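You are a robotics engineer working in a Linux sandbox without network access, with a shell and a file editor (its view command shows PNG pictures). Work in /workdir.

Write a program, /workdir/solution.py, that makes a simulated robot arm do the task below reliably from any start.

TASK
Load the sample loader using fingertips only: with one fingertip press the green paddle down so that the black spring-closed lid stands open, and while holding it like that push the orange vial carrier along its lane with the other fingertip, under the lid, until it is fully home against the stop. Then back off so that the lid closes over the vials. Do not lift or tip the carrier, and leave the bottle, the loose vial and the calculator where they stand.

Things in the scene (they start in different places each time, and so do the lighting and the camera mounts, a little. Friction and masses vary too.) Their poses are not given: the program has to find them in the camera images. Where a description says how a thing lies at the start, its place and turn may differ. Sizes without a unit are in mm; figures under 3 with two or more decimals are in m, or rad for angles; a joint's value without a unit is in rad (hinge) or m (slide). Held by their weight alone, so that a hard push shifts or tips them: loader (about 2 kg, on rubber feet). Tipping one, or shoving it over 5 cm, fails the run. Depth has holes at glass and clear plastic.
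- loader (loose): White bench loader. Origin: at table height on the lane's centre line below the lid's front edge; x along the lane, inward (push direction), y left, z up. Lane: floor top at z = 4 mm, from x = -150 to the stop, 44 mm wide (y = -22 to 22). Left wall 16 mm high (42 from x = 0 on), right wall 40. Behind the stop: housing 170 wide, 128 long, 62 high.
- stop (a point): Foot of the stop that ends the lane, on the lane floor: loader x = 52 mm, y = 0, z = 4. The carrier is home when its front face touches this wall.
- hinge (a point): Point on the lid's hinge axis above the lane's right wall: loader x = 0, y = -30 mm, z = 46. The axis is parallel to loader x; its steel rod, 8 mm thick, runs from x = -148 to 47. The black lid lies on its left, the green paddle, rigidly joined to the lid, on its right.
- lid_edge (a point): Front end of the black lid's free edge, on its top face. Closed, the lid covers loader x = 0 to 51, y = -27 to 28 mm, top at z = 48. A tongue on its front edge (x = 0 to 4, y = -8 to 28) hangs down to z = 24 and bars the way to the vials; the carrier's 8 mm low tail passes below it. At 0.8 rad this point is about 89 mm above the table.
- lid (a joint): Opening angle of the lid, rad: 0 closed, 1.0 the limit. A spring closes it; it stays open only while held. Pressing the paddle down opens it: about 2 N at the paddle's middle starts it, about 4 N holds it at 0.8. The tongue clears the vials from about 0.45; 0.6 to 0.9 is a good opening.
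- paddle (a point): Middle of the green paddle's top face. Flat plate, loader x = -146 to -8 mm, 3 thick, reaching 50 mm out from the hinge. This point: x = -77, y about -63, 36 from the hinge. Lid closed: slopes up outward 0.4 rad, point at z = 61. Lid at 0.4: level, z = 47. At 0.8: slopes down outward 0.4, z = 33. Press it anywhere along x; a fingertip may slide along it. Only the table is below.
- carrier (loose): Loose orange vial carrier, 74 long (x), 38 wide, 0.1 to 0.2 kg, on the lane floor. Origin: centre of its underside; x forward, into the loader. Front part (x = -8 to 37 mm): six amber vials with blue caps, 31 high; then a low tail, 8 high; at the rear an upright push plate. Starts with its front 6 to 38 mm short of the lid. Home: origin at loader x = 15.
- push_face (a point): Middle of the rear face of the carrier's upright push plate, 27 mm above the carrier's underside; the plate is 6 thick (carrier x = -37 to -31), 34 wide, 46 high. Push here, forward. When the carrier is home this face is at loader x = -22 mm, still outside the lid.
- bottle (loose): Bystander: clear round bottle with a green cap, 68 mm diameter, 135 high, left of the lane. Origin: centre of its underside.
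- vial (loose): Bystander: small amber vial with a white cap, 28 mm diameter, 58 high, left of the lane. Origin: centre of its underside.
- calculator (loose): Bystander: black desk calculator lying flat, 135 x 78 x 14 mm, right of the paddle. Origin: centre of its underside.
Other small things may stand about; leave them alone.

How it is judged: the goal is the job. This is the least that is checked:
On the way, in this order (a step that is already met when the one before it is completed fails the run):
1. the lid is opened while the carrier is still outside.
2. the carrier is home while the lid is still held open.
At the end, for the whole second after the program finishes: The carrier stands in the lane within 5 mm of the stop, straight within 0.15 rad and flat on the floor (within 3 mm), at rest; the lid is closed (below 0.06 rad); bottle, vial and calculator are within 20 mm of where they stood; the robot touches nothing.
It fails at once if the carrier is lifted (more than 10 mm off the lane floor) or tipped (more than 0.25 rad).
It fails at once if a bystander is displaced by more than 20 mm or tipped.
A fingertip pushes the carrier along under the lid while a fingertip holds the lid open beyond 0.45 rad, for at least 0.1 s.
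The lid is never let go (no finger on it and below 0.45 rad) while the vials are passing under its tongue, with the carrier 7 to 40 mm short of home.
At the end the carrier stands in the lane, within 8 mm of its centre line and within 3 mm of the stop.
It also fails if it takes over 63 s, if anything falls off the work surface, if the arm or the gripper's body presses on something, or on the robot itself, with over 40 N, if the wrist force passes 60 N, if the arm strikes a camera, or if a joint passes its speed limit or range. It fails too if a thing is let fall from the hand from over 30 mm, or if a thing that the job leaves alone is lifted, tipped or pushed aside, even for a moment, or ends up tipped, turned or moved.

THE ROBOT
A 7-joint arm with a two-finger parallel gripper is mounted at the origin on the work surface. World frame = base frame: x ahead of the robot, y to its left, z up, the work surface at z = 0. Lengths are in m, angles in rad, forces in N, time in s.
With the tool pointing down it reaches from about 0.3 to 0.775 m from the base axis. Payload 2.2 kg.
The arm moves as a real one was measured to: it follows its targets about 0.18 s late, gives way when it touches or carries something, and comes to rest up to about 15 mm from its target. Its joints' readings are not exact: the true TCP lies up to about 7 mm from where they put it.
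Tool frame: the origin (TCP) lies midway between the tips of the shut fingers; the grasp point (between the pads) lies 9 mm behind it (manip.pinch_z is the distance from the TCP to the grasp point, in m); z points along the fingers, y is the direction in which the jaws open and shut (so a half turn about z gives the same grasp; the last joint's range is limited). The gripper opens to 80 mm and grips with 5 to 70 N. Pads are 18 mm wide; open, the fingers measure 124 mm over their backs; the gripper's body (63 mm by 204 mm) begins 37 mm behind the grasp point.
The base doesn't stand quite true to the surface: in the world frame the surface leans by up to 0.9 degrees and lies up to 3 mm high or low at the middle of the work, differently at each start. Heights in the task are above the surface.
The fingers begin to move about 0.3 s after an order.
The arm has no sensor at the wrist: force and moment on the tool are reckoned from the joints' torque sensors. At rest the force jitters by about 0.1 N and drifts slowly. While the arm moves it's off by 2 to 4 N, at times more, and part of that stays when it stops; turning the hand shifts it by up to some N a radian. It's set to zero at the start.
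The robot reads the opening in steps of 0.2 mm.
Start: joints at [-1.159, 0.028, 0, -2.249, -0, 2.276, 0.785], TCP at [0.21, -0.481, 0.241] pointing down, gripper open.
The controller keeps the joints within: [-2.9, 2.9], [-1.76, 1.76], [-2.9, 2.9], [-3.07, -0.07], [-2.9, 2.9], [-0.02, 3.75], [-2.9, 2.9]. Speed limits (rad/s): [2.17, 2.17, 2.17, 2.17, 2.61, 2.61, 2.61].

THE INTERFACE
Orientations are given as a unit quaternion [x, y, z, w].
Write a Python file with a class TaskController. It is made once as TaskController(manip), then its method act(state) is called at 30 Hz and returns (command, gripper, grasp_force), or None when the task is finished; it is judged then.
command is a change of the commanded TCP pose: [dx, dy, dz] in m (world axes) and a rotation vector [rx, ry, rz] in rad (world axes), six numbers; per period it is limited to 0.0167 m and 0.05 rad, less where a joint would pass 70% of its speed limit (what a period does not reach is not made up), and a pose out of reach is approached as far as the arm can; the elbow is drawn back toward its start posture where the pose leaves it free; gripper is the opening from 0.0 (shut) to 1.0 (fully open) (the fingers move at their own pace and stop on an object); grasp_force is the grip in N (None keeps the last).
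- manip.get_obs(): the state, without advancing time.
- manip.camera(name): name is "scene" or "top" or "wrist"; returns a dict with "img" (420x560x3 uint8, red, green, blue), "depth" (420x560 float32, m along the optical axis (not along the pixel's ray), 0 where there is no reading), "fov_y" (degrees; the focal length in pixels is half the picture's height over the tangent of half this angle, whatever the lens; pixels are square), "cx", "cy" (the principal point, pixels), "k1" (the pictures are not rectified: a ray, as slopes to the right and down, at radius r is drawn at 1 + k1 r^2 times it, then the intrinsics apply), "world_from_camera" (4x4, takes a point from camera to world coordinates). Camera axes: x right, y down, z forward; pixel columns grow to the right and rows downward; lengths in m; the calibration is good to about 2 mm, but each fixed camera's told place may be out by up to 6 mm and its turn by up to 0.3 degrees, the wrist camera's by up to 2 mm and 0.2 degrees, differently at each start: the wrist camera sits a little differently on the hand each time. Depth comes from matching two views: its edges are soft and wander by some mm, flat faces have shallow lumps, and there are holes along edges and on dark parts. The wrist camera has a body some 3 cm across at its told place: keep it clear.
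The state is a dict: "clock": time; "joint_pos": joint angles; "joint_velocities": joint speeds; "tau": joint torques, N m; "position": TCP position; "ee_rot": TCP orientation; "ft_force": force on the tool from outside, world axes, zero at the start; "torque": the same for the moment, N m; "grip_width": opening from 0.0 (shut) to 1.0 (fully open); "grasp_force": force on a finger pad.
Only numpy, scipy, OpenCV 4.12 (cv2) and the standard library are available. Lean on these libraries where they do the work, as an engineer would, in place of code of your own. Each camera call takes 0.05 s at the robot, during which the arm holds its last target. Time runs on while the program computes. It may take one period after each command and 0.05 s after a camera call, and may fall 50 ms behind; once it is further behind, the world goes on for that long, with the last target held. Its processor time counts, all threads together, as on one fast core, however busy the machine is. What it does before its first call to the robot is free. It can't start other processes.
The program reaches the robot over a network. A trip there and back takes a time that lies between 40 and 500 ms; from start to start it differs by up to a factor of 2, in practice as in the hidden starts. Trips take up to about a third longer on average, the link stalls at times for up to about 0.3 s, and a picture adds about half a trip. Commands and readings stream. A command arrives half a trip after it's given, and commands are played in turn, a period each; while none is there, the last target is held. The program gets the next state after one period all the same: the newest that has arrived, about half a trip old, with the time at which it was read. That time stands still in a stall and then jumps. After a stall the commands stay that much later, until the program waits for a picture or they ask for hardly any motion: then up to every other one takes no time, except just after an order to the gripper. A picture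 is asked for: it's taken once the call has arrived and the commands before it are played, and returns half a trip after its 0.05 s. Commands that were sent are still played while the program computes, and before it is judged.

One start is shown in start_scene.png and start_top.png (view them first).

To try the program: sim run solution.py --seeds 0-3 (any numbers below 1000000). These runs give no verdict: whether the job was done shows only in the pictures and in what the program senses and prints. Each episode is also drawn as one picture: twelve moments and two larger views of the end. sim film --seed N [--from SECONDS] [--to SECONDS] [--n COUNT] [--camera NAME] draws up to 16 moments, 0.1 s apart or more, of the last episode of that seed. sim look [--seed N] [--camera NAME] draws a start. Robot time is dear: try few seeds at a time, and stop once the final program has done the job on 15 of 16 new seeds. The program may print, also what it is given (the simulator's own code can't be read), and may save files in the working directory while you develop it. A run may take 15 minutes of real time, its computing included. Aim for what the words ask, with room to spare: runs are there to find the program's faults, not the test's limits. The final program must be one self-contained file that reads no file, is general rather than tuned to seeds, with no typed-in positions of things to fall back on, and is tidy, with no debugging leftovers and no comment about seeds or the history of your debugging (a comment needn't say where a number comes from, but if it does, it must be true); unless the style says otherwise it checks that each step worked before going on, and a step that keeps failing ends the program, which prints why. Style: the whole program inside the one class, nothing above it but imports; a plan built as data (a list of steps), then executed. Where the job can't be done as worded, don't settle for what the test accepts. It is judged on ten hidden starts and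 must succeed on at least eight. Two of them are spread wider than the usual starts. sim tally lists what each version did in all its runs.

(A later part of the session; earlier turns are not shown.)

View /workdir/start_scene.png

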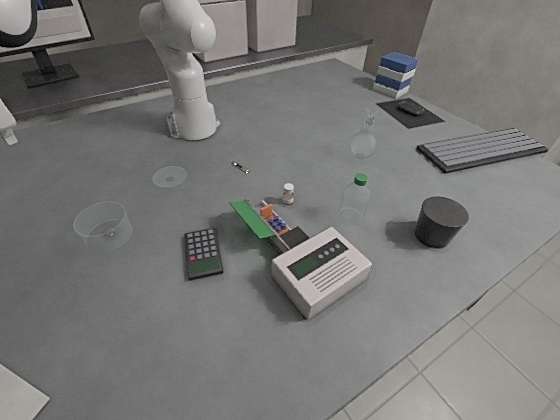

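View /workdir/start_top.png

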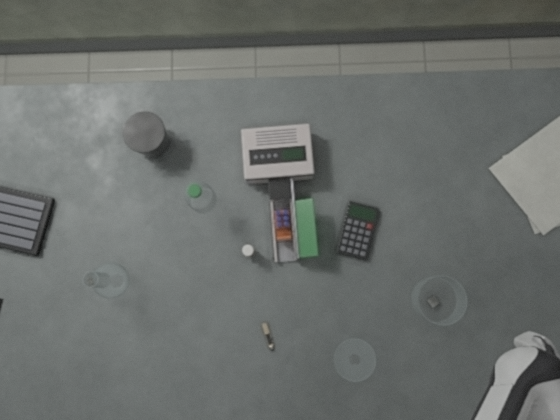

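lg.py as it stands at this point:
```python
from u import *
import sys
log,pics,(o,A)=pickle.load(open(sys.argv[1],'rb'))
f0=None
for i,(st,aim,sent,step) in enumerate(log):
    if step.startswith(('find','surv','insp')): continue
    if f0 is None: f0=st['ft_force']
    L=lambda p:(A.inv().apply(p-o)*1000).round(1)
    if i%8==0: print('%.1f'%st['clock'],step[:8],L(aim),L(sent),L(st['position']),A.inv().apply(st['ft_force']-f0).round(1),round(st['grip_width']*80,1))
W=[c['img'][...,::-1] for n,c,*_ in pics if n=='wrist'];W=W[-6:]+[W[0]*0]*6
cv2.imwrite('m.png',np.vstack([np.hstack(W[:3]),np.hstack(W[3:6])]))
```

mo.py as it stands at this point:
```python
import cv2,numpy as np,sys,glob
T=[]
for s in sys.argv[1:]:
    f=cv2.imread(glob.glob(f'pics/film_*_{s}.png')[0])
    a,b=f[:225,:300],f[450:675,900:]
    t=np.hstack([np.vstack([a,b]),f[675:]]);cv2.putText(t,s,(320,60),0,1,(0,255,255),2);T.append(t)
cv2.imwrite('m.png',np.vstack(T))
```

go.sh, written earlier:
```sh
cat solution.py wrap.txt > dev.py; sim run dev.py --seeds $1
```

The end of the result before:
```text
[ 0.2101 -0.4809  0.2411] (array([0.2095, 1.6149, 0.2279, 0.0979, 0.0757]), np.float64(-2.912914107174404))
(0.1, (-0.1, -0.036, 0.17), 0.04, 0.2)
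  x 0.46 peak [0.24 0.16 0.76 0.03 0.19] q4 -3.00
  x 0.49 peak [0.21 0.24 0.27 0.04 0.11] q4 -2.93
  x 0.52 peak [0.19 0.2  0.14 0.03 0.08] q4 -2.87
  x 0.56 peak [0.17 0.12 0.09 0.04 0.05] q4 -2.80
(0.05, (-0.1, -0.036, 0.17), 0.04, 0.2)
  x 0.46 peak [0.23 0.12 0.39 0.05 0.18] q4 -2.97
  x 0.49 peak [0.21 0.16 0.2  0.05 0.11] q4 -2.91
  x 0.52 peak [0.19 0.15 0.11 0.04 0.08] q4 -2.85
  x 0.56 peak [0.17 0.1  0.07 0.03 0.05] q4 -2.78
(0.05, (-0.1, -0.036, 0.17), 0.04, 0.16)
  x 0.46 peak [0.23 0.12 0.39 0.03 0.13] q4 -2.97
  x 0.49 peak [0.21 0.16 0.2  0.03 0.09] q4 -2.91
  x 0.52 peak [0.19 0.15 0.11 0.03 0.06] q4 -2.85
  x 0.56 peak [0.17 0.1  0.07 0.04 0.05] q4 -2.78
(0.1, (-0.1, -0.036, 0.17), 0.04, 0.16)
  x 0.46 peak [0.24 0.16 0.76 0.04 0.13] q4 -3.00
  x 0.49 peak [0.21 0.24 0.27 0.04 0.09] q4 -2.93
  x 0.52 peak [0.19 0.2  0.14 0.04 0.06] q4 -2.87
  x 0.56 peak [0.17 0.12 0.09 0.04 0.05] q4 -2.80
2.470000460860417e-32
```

```bash
cd /workdir; sh go.sh 109; python3 lg.py $(ls -t d/r_*|head -1) | awk 'NR%2==0'
```

View /workdir/m.png

```text
seed 109: ran (30.3 s, 0.38 s of it while the program computed)
  peaks (forces smoothed over 0.04 s; joint_speed as a share of its limit): {'wrist_N': 9.66, 'joint_speed': 0.19}
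  printed:
       4.9 survey the loader: o [0.529 0.018 0.007] yaw -0.111 shift [ 7.   4.3 -0. ] -0.007
       4.9 survey the loader: face -92.7 tcp [-108.6  -46.2  165.9]
       13.7 open the lid: lid 0.691 tcp [-117.6  -36.2   34.7]
       18.1 push the carrier in: lid 0.723 tcp [-51.5 -34.2  34.4]
       18.1 push the carrier in: face -40.6 tcp [-51.5 -34.2  34.4]
       21.2 seat the carrier: face -21.9 tcp [-32.3 -35.3  34.2]
       21.2 seat the carrier: lid 0.713 tcp [-32.3 -35.3  34.2]
    Carrier seated with the lid held at 0.71 rad.
       28.9 inspect the result: lid 0.004 tcp [-47.8 -36.2 112.7]
       28.9 inspect the result: face -21.8 tcp [-47.8 -36.2 112.7]
    Carrier -0.2 mm from the stop, lid at 0.00 rad.
    Done: the carrier is home and the lid is closed.
    /workdir/d/r_529_17.pkl
seed 109 drawn, picture: /workdir/pics/film_20_109.png
1 run
5.2 line up  [-103.4  -44.4  160.3] [-101.8  -44.4  160.1] [-108.6  -46.   165.8] [-0.   0.2 -0.3] 59.9
5.8 line up  [-106.5  -41.9  139.4] [-102.7  -41.6  139. ] [-106.7  -44.8  157.5] [ 1.6  0.3 -0.5] 59.9
6.3 line up  [-110.6  -38.6  111.8] [-106.8  -38.3  111.4] [-104.4  -41.4  134. ] [ 1.  -0.5  1.2] 59.9
6.8 line up  [-113.4  -36.3   92.7] [-111.9  -36.    92.6] [-105.7  -38.3  107.2] [1.1 0.5 0.3] 59.9
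7.4 line up  [-113.7  -36.    90. ] [-114.4  -35.7   90.1] [-109.6  -36.6   92.7] [0.8 0.3 2.3] 59.9
7.8 line up  [-113.7  -36.    90. ] [-115.6  -35.7   90.1] [-110.7  -36.3   91.7] [-1.1 -0.1  2.8] 59.9
8.4 line up  [-113.7  -36.    90. ] [-116.6  -35.7   89.7] [-111.6  -36.3   91.1] [-0.4 -1.3  1.7] 59.9
9.0 open the [-113.7  -36.    89.1] [-116.8  -35.7   88.8] [-112.5  -36.4   90.6] [-0.  -1.4  0.7] 59.9
9.5 open the [-113.7  -36.    79.2] [-117.1  -35.7   78.8] [-113.   -36.5   90.1] [1.2 0.  1.2] 59.9
10.0 open the [-113.7  -36.    62. ] [-117.1  -35.7   61.6] [-114.9  -36.6   79.7] [2.6 0.4 1.3] 59.9
10.6 open the [-113.7  -36.    44.8] [-115.8  -35.5   44.4] [-117.7  -37.8   63.1] [2.6 0.9 2. ] 59.9
11.1 open the [-113.7  -36.    34.9] [-113.8  -34.2   34.5] [-118.6  -39.3   49.5] [ 1.8 -2.3  3.5] 60.1
11.6 open the [-113.7  -36.    34. ] [-112.9  -32.8   33.6] [-118.7  -38.8   39.8] [ 0.9 -2.1  3.1] 60.1
12.2 open the [-113.7  -36.    34. ] [-112.9  -31.7   32.2] [-118.5  -37.9   38.9] [ 0.9 -4.5  3.9] 60.1
12.7 open the [-113.7  -36.    34. ] [-112.9  -31.3   30.1] [-118.   -36.9   37.6] [ 0.9 -3.8  4. ] 60.1
13.2 open the [-113.7  -36.    34. ] [-112.9  -31.3   29.3] [-117.7  -36.4   35.5] [ 0.9 -2.9  2.6] 60.1
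14.1 push the [-113.5  -36.    34. ] [-112.6  -31.3   29.3] [-117.6  -36.2   34.6] [ 0.4 -4.   3.3] 60.1
14.7 push the [-106.8  -36.    34. ] [-106.   -31.3   29.3] [-117.4  -36.2   34.4] [-0.3 -4.9  4.5] 60.1
15.2 push the [-92.9 -36.   34. ] [-92.  -31.4  29.3] [-112.7  -34.1   34. ] [-0.8 -4.2  2.3] 60.1
15.7 push the [-75.1 -36.   34. ] [-74.2 -32.6  29.3] [-98.6 -32.9  34.5] [-1.9 -0.6  2.6] 60.1
16.3 push the [-57.9 -36.   34. ] [-57.  -34.1  29.3] [-80.7 -32.8  34.6] [-3.5 -1.5  1.1] 59.9
16.8 push the [-45.5 -36.   34. ] [-44.7 -35.4  29.2] [-64.6 -33.2  34.5] [-1.7  0.2  3.8] 59.9
17.3 push the [-41. -36.  34.] [-40.2 -36.5  29.2] [-54.7 -33.6  34.4] [-4.  -0.9  3.5] 59.9
17.9 seat the [-41. -36.  34.] [-40.1 -36.5  29.2] [-51.9 -34.   34.3] [-3.2  0.5  2.7] 59.9
18.7 seat the [-37.4 -36.   34. ] [-36.6 -36.5  29.2] [-50.8 -34.4  34.5] [-3.6  0.3  2.6] 59.9
19.3 seat the [-29.4 -36.   34. ] [-28.6 -36.5  29.2] [-46.  -34.7  34.4] [-0.2 -2.7  2.7] 59.9
19.8 seat the [-21.6 -36.   34. ] [-20.8 -36.5  29.2] [-36.9 -34.8  34.4] [-4.7 -1.   1.4] 59.9
20.3 seat the [-18.4 -36.   34. ] [-17.6 -36.5  29.2] [-32.4 -35.2  34.2] [-7.9  1.2  5.6] 59.9
20.9 seat the [-18.4 -36.   34. ] [-17.6 -36.5  29.2] [-32.3 -35.2  34.2] [-8.4  1.6  6.6] 59.9
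21.7 back off [-24.1 -36.   34.5] [-23.2 -36.5  29.7] [-32.3 -35.2  34.2] [-8.6  1.7  6.7] 59.9
22.3 back off [-39.9 -36.   35.7] [-39.1 -36.5  30.9] [-32.4 -35.3  34.1] [-6.   1.6  5.3] 59.9
22.8 back off [-54.2 -36.   36.8] [-53.3 -36.5  32. ] [-33.5 -35.1  34.2] [3.3 0.6 3.7] 59.9
23.3 back off [-57.1 -36.   37. ] [-56.3 -36.5  32.2] [-40.2 -35.1  31.9] [ 4.9 -0.9  3.5] 59.9
23.9 back off [-57.1 -36.   37. ] [-56.3 -36.5  32.2] [-41.4 -35.2  32. ] [ 3.8 -1.5  2.9] 59.9
24.4 let the  [-57.1 -36.   39.1] [-56.3 -36.6  34.3] [-41.4 -35.2  32. ] [ 3.7 -1.3  2.9] 59.9
24.9 let the  [-57.1 -36.   49. ] [-56.3 -36.7  44.2] [-41.2 -36.1  35.3] [ 4.  -0.9  2.6] 59.9
25.5 let the  [-57.1 -36.   65. ] [-56.3 -36.5  60.2] [-42.  -36.9  46. ] [ 3.1 -0.5  0.8] 59.9
26.0 let the  [-57.1 -36.   83.9] [-56.3 -36.6  79.1] [-44.  -34.3  61.6] [ 3.6 -0.1  0.8] 59.9
26.5 let the  [-57.1 -36.  101.6] [-56.3 -37.1  96.8] [-47.3 -35.6  77.7] [ 0.8 -0.8 -1.1] 59.9
27.1 let the  [-57.1 -36.  114.5] [-56.3 -37.1 109.7] [-47.1 -36.1  95. ] [ 1.2 -0.6  0.6] 59.9
27.6 let the  [-57.1 -36.  119.9] [-56.3 -37.3 115.1] [-47.6 -34.5 106.2] [ 1.5  0.8 -0.9] 59.9
28.1 let the  [-57.1 -36.  120. ] [-56.3 -37.5 117.4] [-47.8 -36.5 109.5] [2.2 1.8 0.4] 59.9
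```

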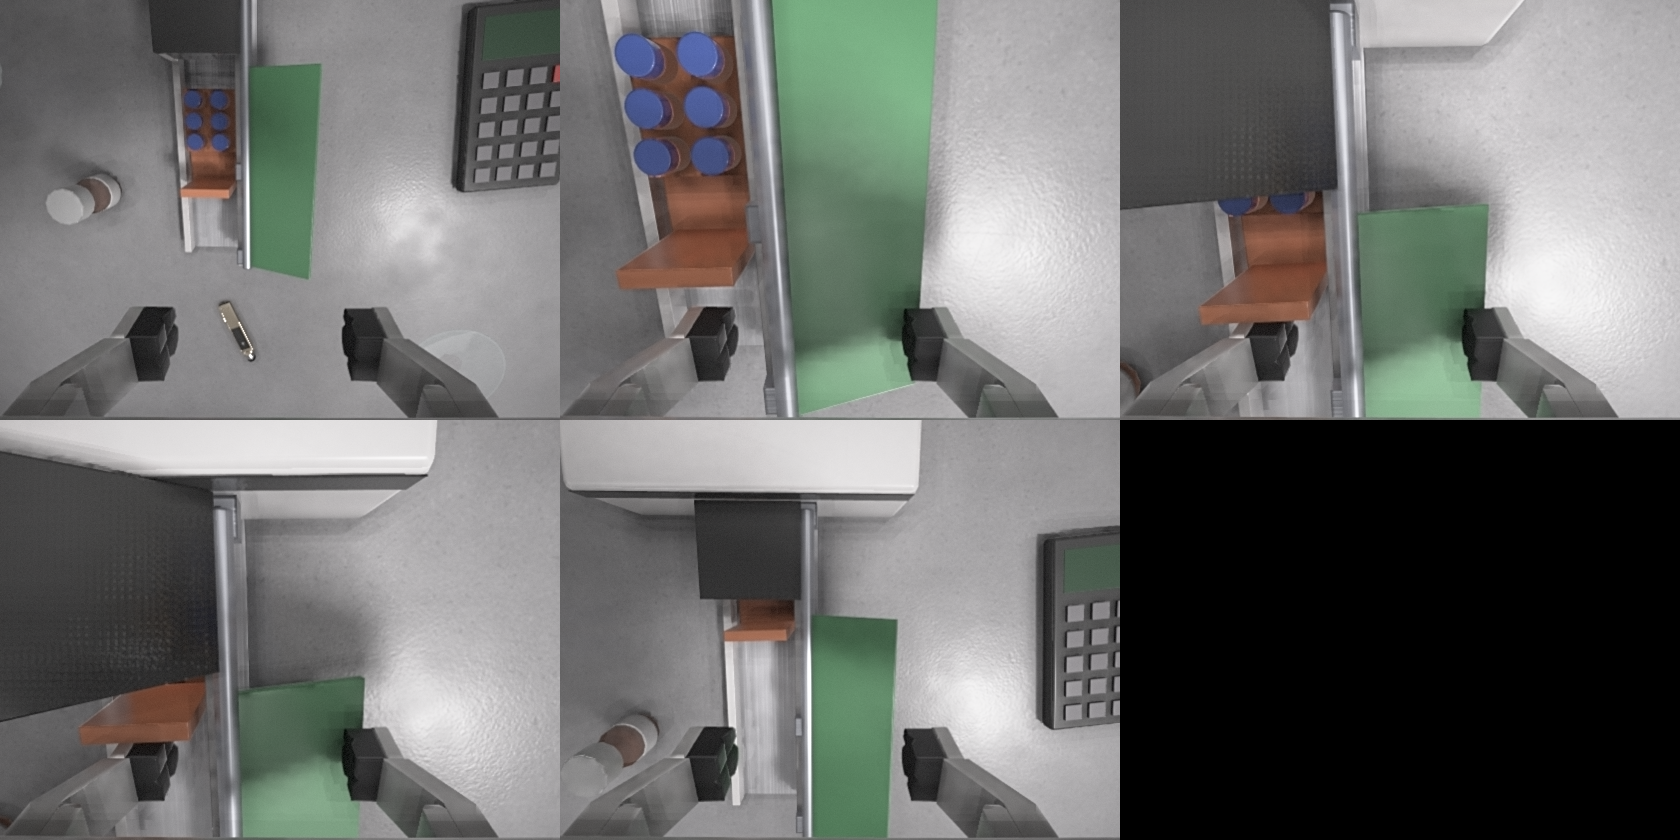

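```bash
cd /workdir; sim run solution.py --seeds 200-207 | grep -v -e drawn -e printed | cut -c1-130 | sed 's/(forces.*limit)//'; python3 mo.py 200 201 202 203; mv m.png m2.png;  python3 mo.py 204 205 206 207
```

View /workdir/m2.png

View /workdir/m.png

```text
seed 200: ran (32.57 s, 0.33 s of it while the program computed)
  peaks : {'wrist_N': 9.15, 'joint_speed': 0.19}
    Carrier seated with the lid held at 0.81 rad.
    Carrier -0.2 mm from the stop, lid at 0.00 rad.
    Done: the carrier is home and the lid is closed.
seed 201: ran (32.52 s, 0.38 s of it while the program computed)
  peaks : {'wrist_N': 9.74, 'joint_speed': 0.17}
    Carrier seated with the lid held at 0.76 rad.
    Carrier -0.3 mm from the stop, lid at 0.01 rad.
    Done: the carrier is home and the lid is closed.
seed 202: ran (32.3 s, 0.35 s of it while the program computed)
  peaks : {'wrist_N': 8.87, 'joint_speed': 0.15}
    Carrier seated with the lid held at 0.82 rad.
    Carrier 0.4 mm from the stop, lid at 0.00 rad.
    Done: the carrier is home and the lid is closed.
seed 203: ran (31.12 s, 0.34 s of it while the program computed)
  peaks : {'wrist_N': 8.27, 'joint_speed': 0.15}
    Carrier seated with the lid held at 0.81 rad.
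    Carrier -0.2 mm from the stop, lid at 0.01 rad.
    Done: the carrier is home and the lid is closed.
seed 204: ran (33.46 s, 0.27 s of it while the program computed)
  peaks : {'wrist_N': 9.67, 'joint_speed': 0.17}
    Carrier seated with the lid held at 0.79 rad.
    Carrier 0.3 mm from the stop, lid at 0.00 rad.
    Done: the carrier is home and the lid is closed.
seed 205: ran (30.63 s, 0.28 s of it while the program computed)
  peaks : {'wrist_N': 8.93, 'joint_speed': 0.14}
    Carrier seated with the lid held at 0.77 rad.
    Carrier -0.1 mm from the stop, lid at 0.00 rad.
    Done: the carrier is home and the lid is closed.
seed 206: ran (28.22 s, 0.24 s of it while the program computed)
  peaks : {'wrist_N': 11.16, 'joint_speed': 0.15}
    Carrier seated with the lid held at 0.73 rad.
    Carrier -0.2 mm from the stop, lid at 0.01 rad.
    Done: the carrier is home and the lid is closed.
seed 207: ran (28.87 s, 0.21 s of it while the program computed)
  peaks : {'wrist_N': 8.25, 'joint_speed': 0.16}
    Carrier seated with the lid held at 0.75 rad.
    Carrier 0.3 mm from the stop, lid at 0.00 rad.
    Done: the carrier is home and the lid is closed.
8 run
```

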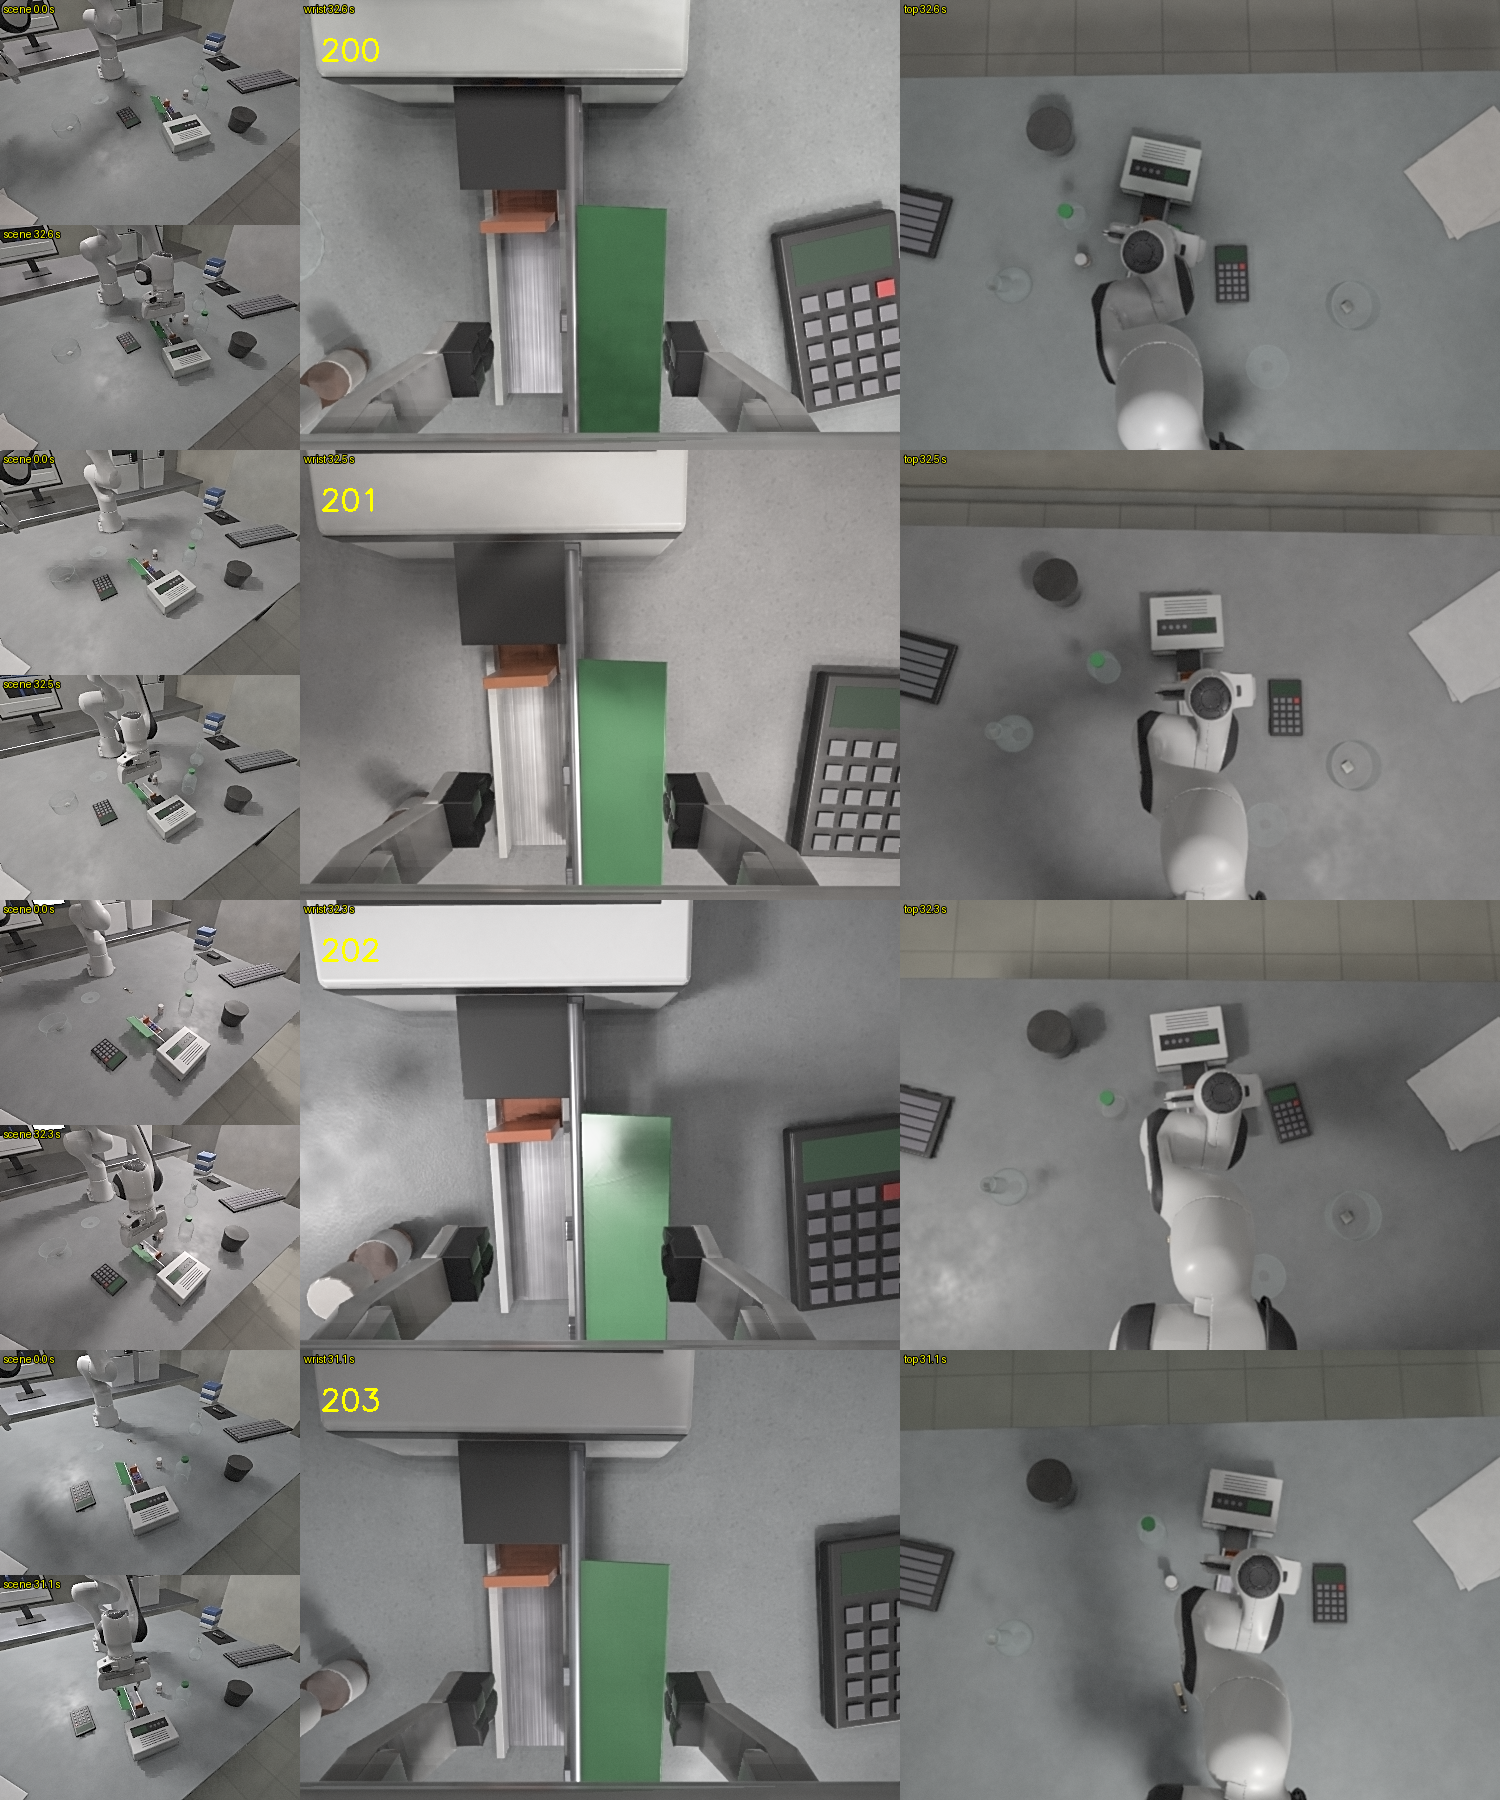

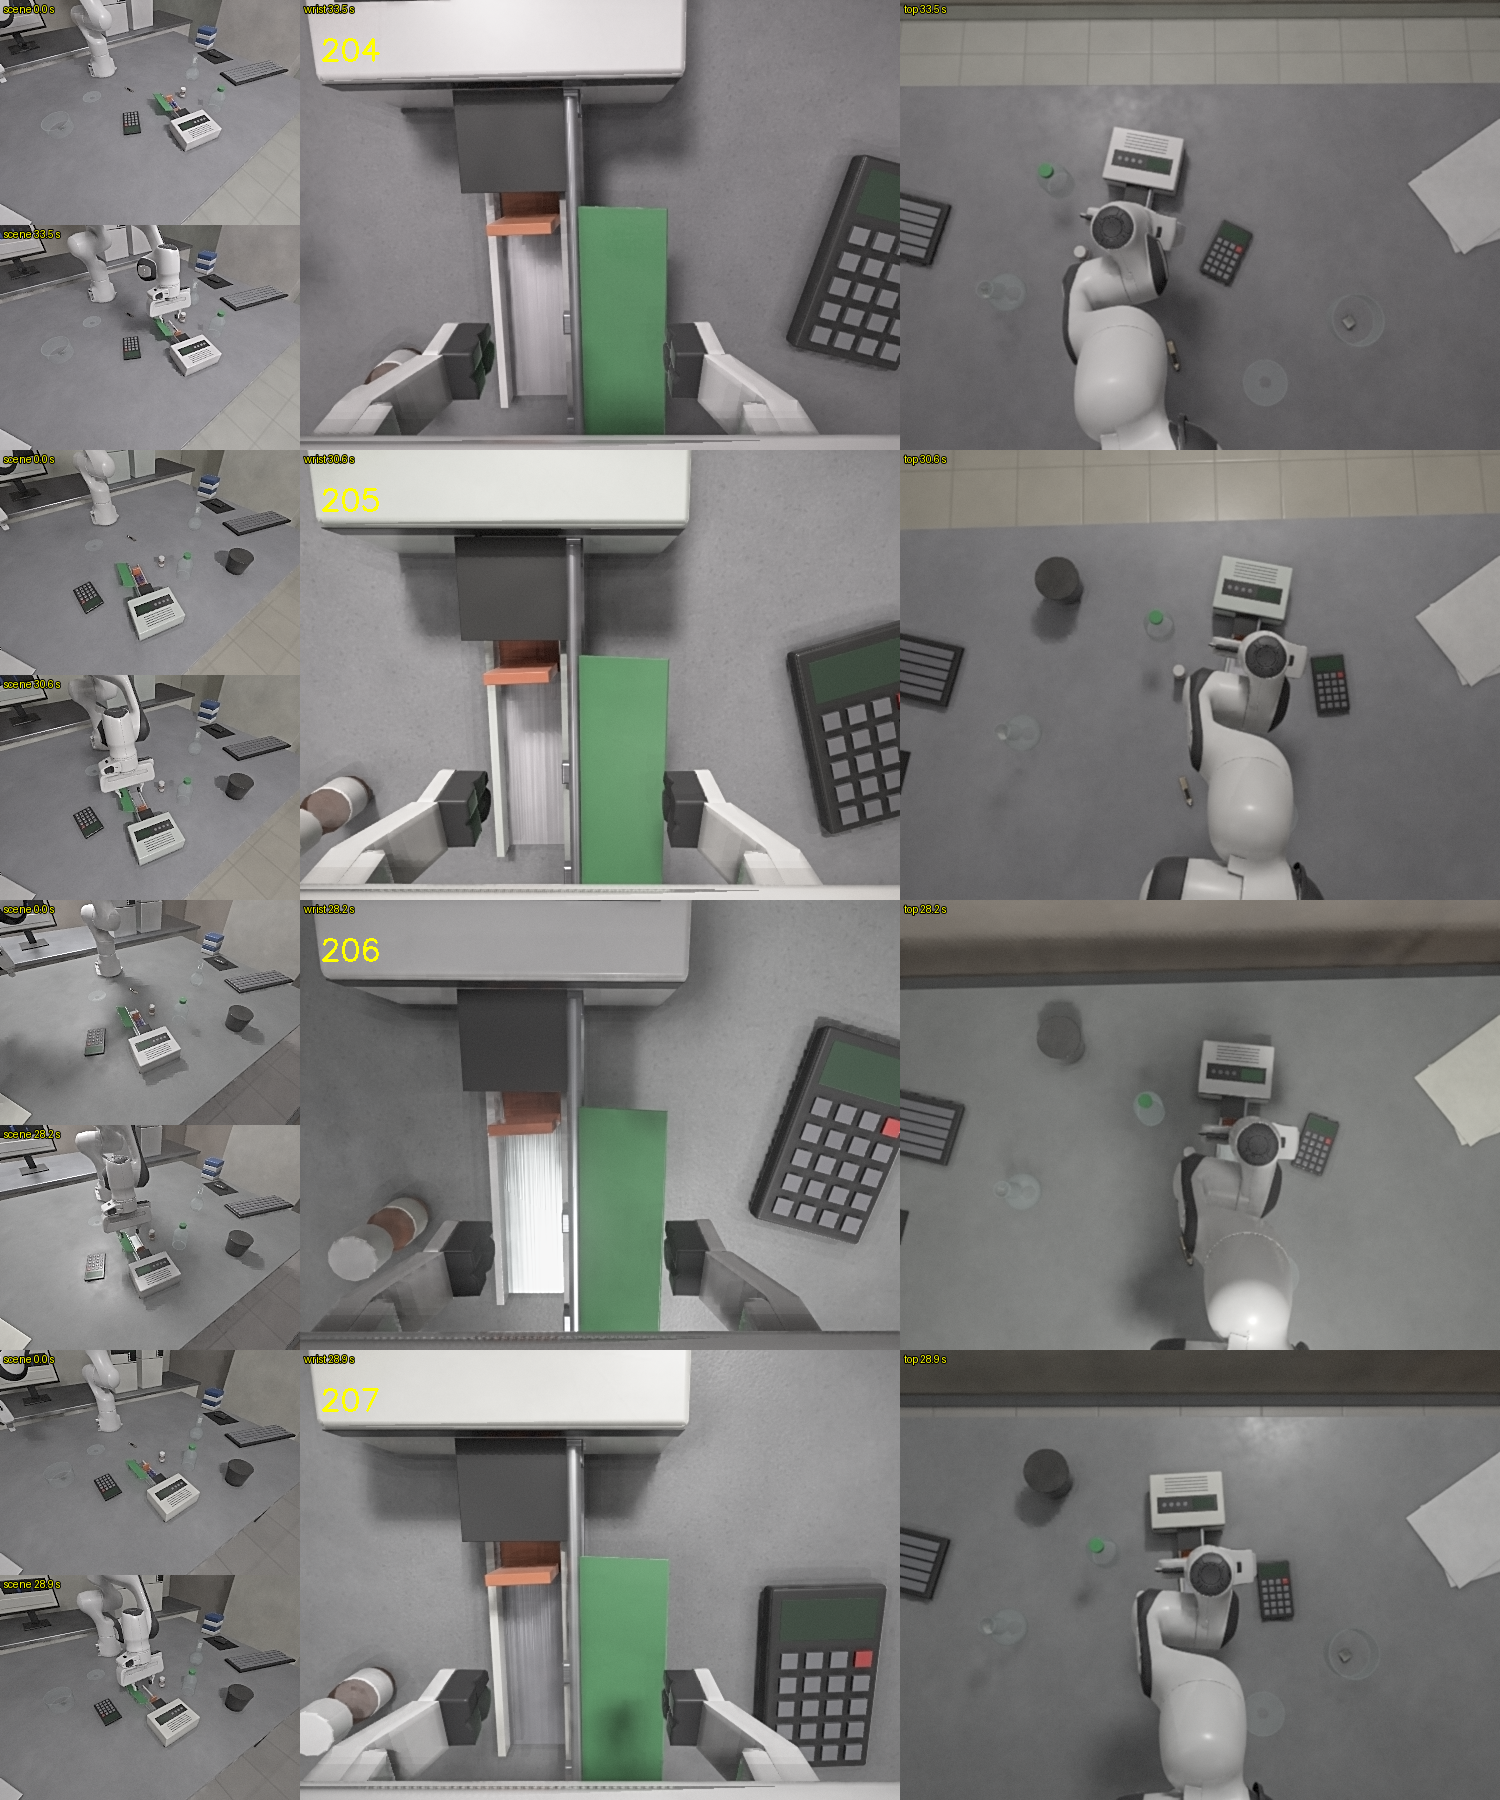

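```bash
cd /workdir; sim run solution.py --seeds 208-215 | grep -v -e drawn -e printed | cut -c1-130 | sed 's/(forces.*limit)//'; python3 mo.py 208 209 210 211; mv m.png m2.png;  python3 mo.py 212 213 214 215; sim tally; sed -n '205,275p' solution.py
```

View /workdir/m2.png

View /workdir/m.png

```text
seed 208: ran (29.91 s, 0.55 s of it while the program computed)
  peaks : {'wrist_N': 9.13, 'joint_speed': 0.16}
    Carrier seated with the lid held at 0.72 rad.
    Carrier 0.0 mm from the stop, lid at 0.00 rad.
    Done: the carrier is home and the lid is closed.
seed 209: ran (33.03 s, 0.46 s of it while the program computed)
  peaks : {'wrist_N': 9.95, 'joint_speed': 0.19}
    Carrier seated with the lid held at 0.72 rad.
    Carrier -0.3 mm from the stop, lid at 0.00 rad.
    Done: the carrier is home and the lid is closed.
seed 210: ran (32.58 s, 0.56 s of it while the program computed)
  peaks : {'wrist_N': 10.68, 'joint_speed': 0.2}
    Carrier seated with the lid held at 0.75 rad.
    Carrier 0.1 mm from the stop, lid at 0.00 rad.
    Done: the carrier is home and the lid is closed.
seed 211: ran (31.46 s, 0.33 s of it while the program computed)
  peaks : {'wrist_N': 8.27, 'joint_speed': 0.15}
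    Carrier seated with the lid held at 0.81 rad.
    Carrier -0.2 mm from the stop, lid at 0.00 rad.
    Done: the carrier is home and the lid is closed.
seed 212: ran (32.75 s, 0.61 s of it while the program computed)
  peaks : {'wrist_N': 8.23, 'joint_speed': 0.13}
    Carrier seated with the lid held at 0.76 rad.
    Carrier -0.4 mm from the stop, lid at 0.00 rad.
    Done: the carrier is home and the lid is closed.
seed 213: ran (31.52 s, 0.21 s of it while the program computed)
  peaks : {'wrist_N': 10.28, 'joint_speed': 0.2}
    Carrier seated with the lid held at 0.73 rad.
    Carrier -0.3 mm from the stop, lid at 0.00 rad.
    Done: the carrier is home and the lid is closed.
seed 214: ran (32.84 s, 0.36 s of it while the program computed)
  peaks : {'wrist_N': 8.38, 'joint_speed': 0.14}
    Carrier seated with the lid held at 0.79 rad.
    Carrier -0.7 mm from the stop, lid at 0.00 rad.
    Done: the carrier is home and the lid is closed.
seed 215: ran (31.02 s, 0.32 s of it while the program computed)
  peaks : {'wrist_N': 8.2, 'joint_speed': 0.15}
    Carrier seated with the lid held at 0.79 rad.
    Carrier 0.7 mm from the stop, lid at 0.00 rad.
    Done: the carrier is home and the lid is closed.
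8 run
version 1, dump.py: 1 runs, on seeds 1; peak wrist force 0 N, highest fall 0 mm, largest shift of a thing to be left alone 0 mm
version 2, explore.py: 2 runs, on seeds 1-2; peak wrist force 1 N, highest fall 0 mm, largest shift of a thing to be left alone 0 mm
version 3, dev.py: 1 runs, on seeds 2; peak wrist force 13 N, highest fall 0 mm, largest shift of a thing to be left alone 0 mm
version 4, dev.py: 3 runs, on seeds 10-12; peak wrist force 11 N, highest fall 0 mm, largest shift of a thing to be left alone 0 mm
version 5, dev.py: 1 runs, on seeds 1; peak wrist force 8 N, highest fall 0 mm, largest shift of a thing to be left alone 0 mm
version 6, solution.py: 10 runs, on seeds 100-109; peak wrist force 11 N, highest fall 0 mm, largest shift of a thing to be left alone 0 mm
version 7, dev.py: 1 runs, on seeds 109; peak wrist force 9 N, highest fall 0 mm, largest shift of a thing to be left alone 0 mm
version 8, dev.py: 1 runs, on seeds 109; peak wrist force 10 N, highest fall 0 mm, largest shift of a thing to be left alone 0 mm
version 9, solution.py as it stands: 16 runs, on seeds 200-215; peak wrist force 11 N, highest fall 0 mm, largest shift of a thing to be left alone 0 mm
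            points[:, 0] += self.HOUSING_X - np.median(wall[:, 0])
        return points

    def retreat(self):
        """Slides back along the paddle. The arm trails its command, so that
        lead is reversed as well."""
        lead = (self.local(self.sent) - self.local(self.state["position"]))[0]
        x, y, z = self.local(self.aim)
        x -= self.BACK_STEP + np.clip(lead + self.BACK_STEP, 0.0, 0.035)
        yield from self.move((max(x, self.REARMOST_X), y, z + self.BACK_LIFT), 0.025)
        yield from self.hold(0.9)

    def withdraw(self):
        """After a failure: takes the fingers out of the loader if they are in it."""
        if self.origin is not None and self.local(self.aim)[2] < self.CLEAR_Z - 0.001:
            yield from self.retreat()
            x, y, _ = self.local(self.aim)
            yield from self.move((x, y, self.END_Z), 0.025)

    def check_lid_open(self, points):
        """Fails, with the pressing height put right, unless the lid is well open."""
        angle = self.lid_angle(points)
        if not self.LID_GOOD[0] < angle < self.LID_GOOD[1]:
            change = self.height_for(self.LID_GOAL) - self.height_for(angle)
            wanted = self.local(self.state["position"])[2] + change
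            nominal = self.height_for(self.LID_GOAL)
            self.press_z = np.clip(wanted, nominal - 0.010, nominal + 0.010)
            raise self.StepFailed(f"the lid stands at {angle:.2f} rad")

    def check_gap(self, limit):
        gap = self.HOME_X - self.face_x
        self.require(gap < limit, f"the carrier is {gap * 1000:.1f} mm short of the stop")

    def height_for(self, angle):
        """TCP height at which the right fingertip holds the lid at this angle."""
        arm = self.HINGE_Y - (self.HAND_Y - self.OPENING / 2)
        heel = self.FINGER_REACH * np.sin(self.START_LEAN)
        return self.HINGE_Z + self.PADDLE_FACE + heel - arm * np.tan(angle - self.PADDLE_RISE)

    # ----------------------------------------------------------------- motion

    def move(self, point, speed, lean=None, trim=(0, 0, 0), guard=False):
        """Eases the aim along a line to the point, at about the given mean speed,
        and the hand to the given lean (fingertips leading, jaws across the lane).
        A guarded move that meets too much force goes back to its start and fails."""
        start, end = self.aim, self.origin + self.axes.apply(point)
        first = last = self.turn
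        if lean is not None:
            last = self.axes * Rotation.from_euler("xy", (np.pi, -lean))
        spin = (last * first.inv()).as_rotvec()
        seconds = max(np.linalg.norm(end - start) / speed, np.linalg.norm(spin) / 0.6)
        periods = round((seconds + 0.3) * self.RATE)
        force = np.array(self.state["ft_force"])
        for i in range(1, periods + 1):
            load = np.linalg.norm(self.state["ft_force"] - force)
            if guard and load > self.FORCE_LIMIT:
                yield from self.move(self.local(start), 0.04)
                yield from self.hold(0.9)
                raise self.StepFailed(f"the hand was blocked ({load:.0f} N)")
            share = 0.5 - 0.5 * np.cos(np.pi * i / periods)
            self.aim = start + share * (end - start)
            yield self.servo(Rotation.from_rotvec(share * spin) * first, trim)

    def hold(self, seconds, trim=(0, 0, 0)):
        for _ in range(round(seconds * self.RATE)):
            yield self.servo(self.turn, trim)

    def settle(self, tolerance, timeout=3.5):
        """Trims until the TCP reads within the tolerance of the aim; an axis
        with an infinite tolerance is left alone."""
        trim = np.isfinite(tolerance)
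```

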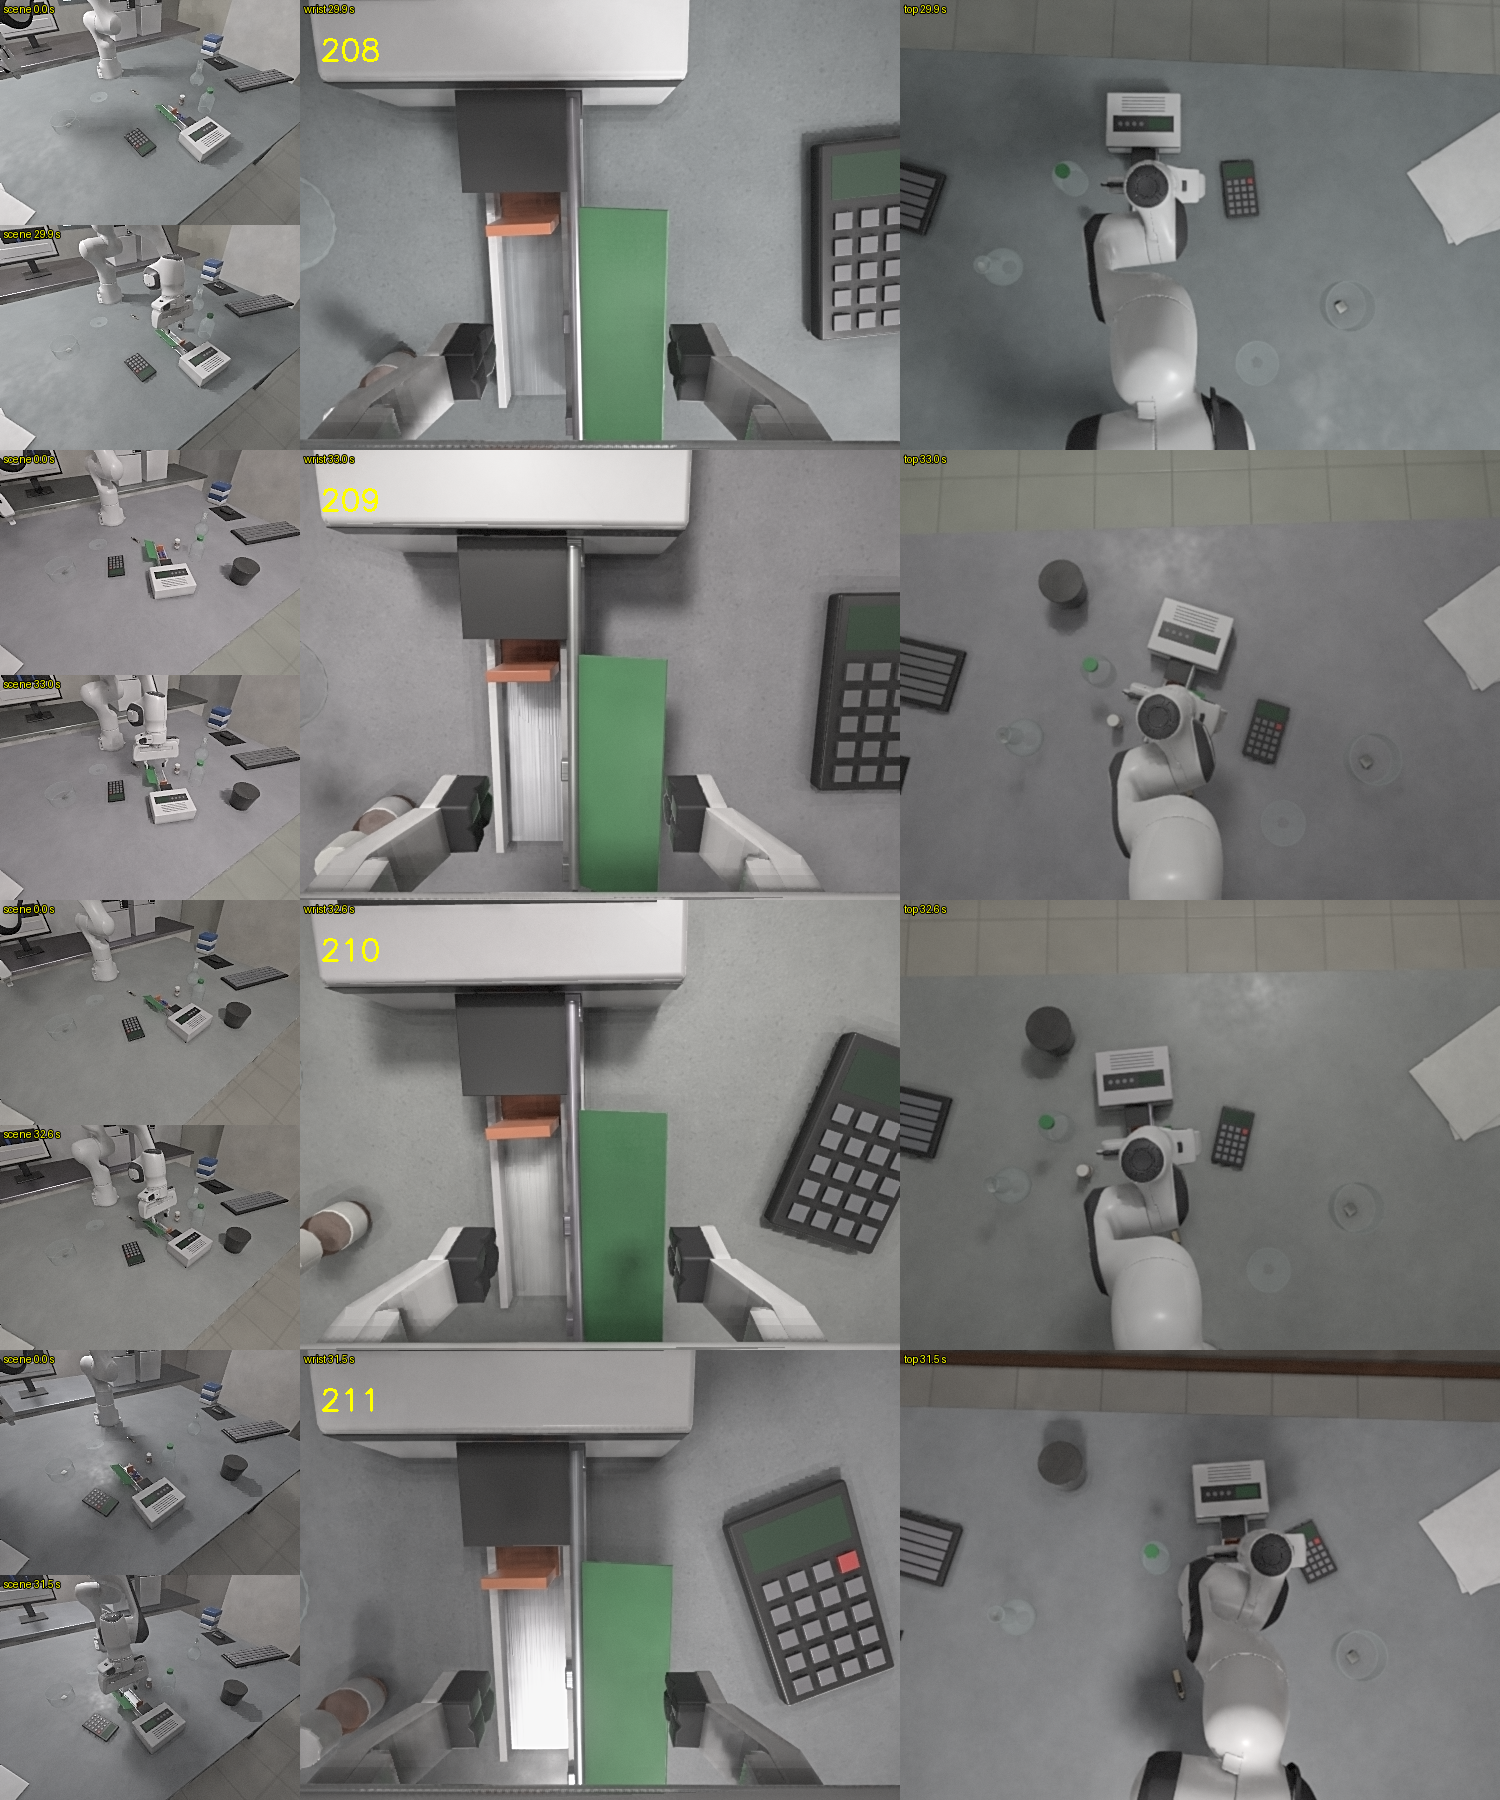

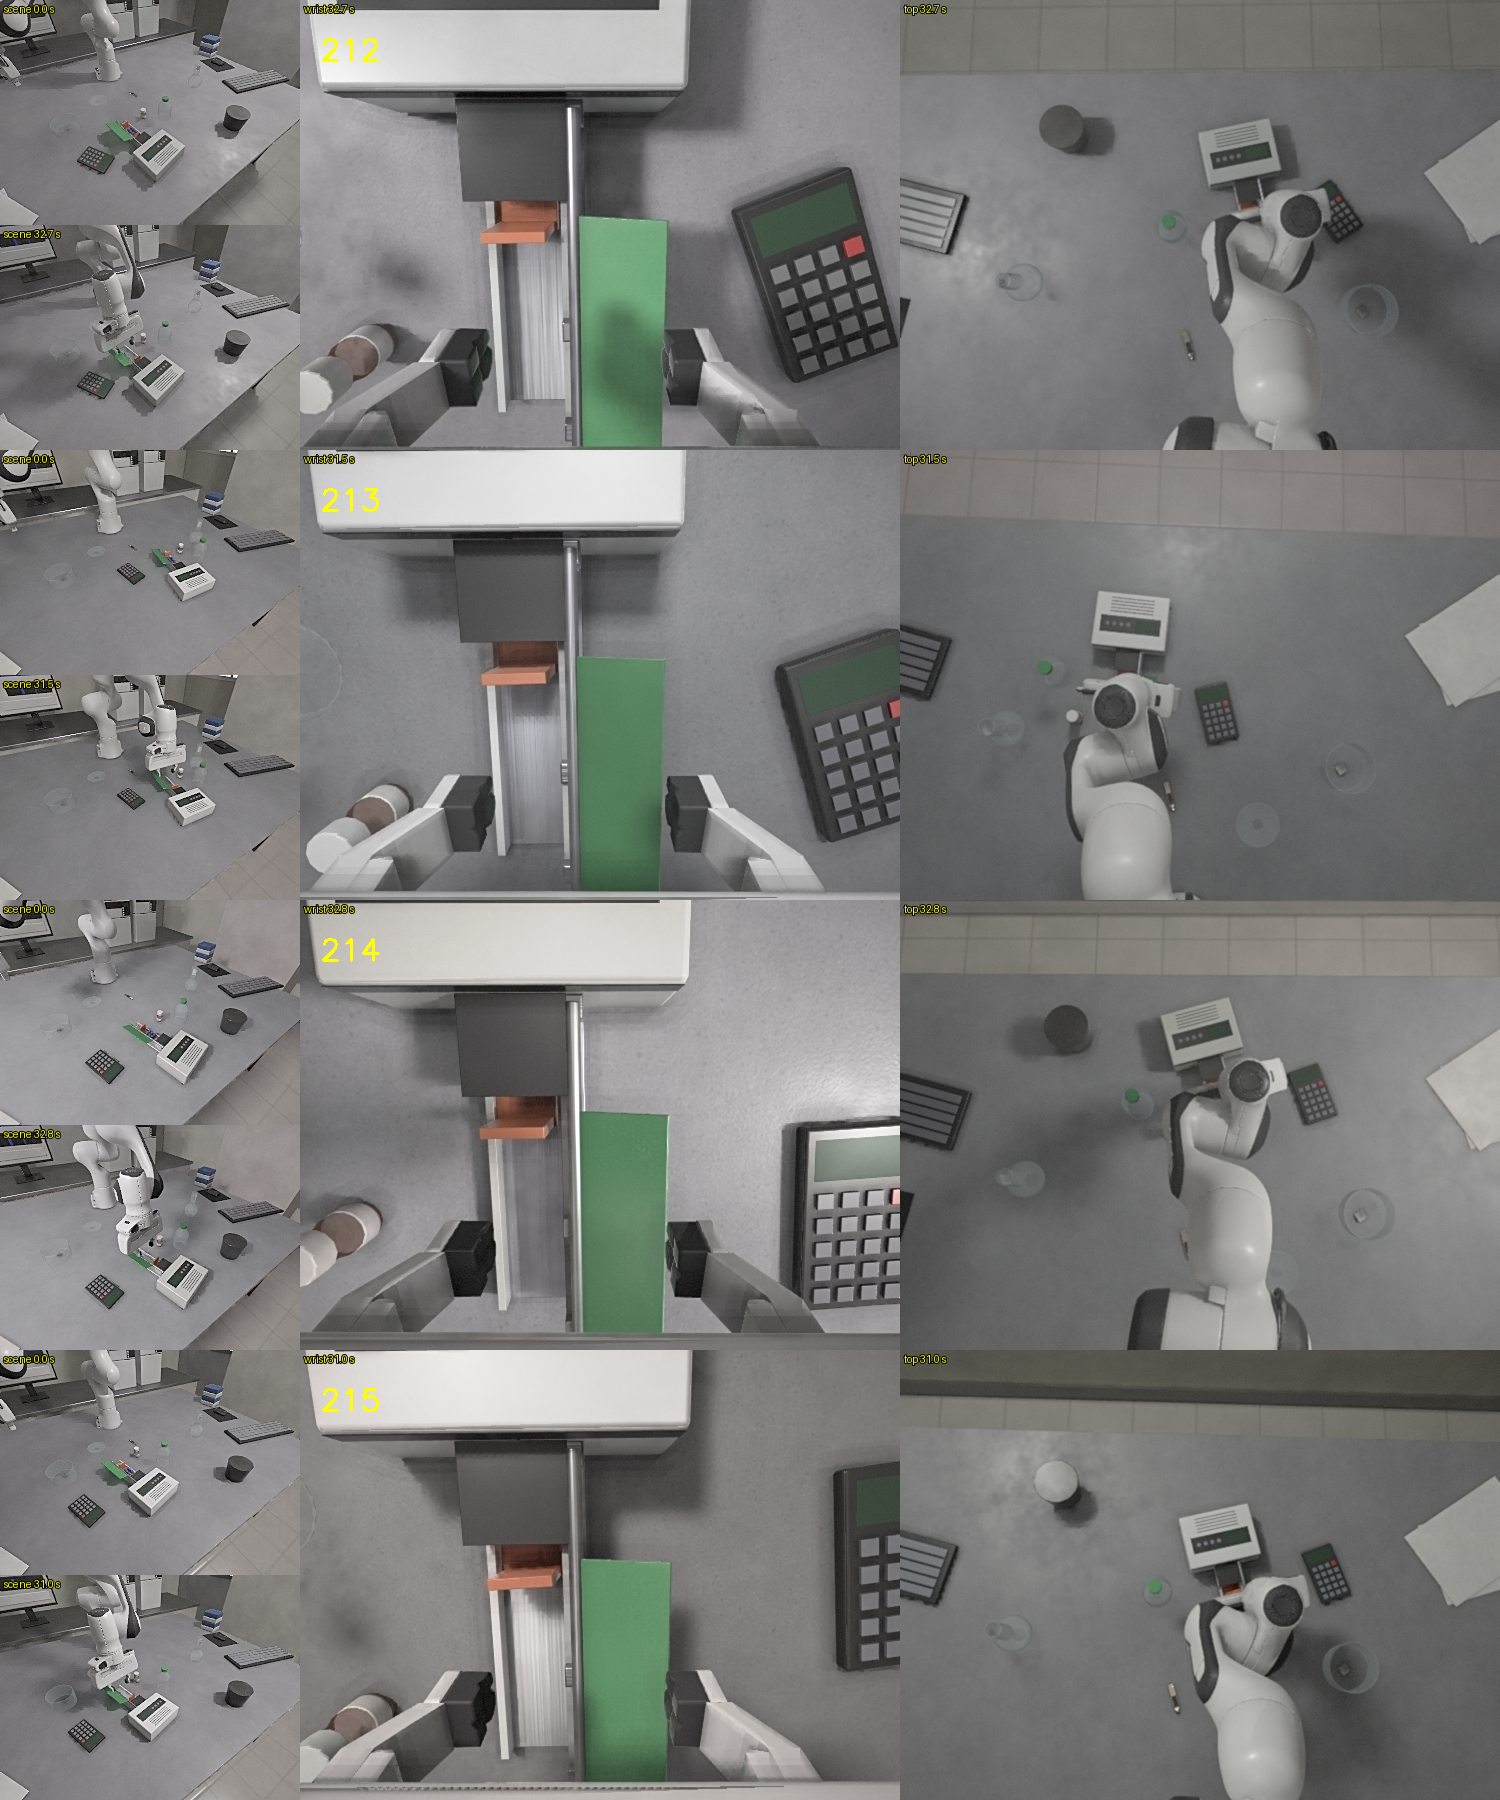

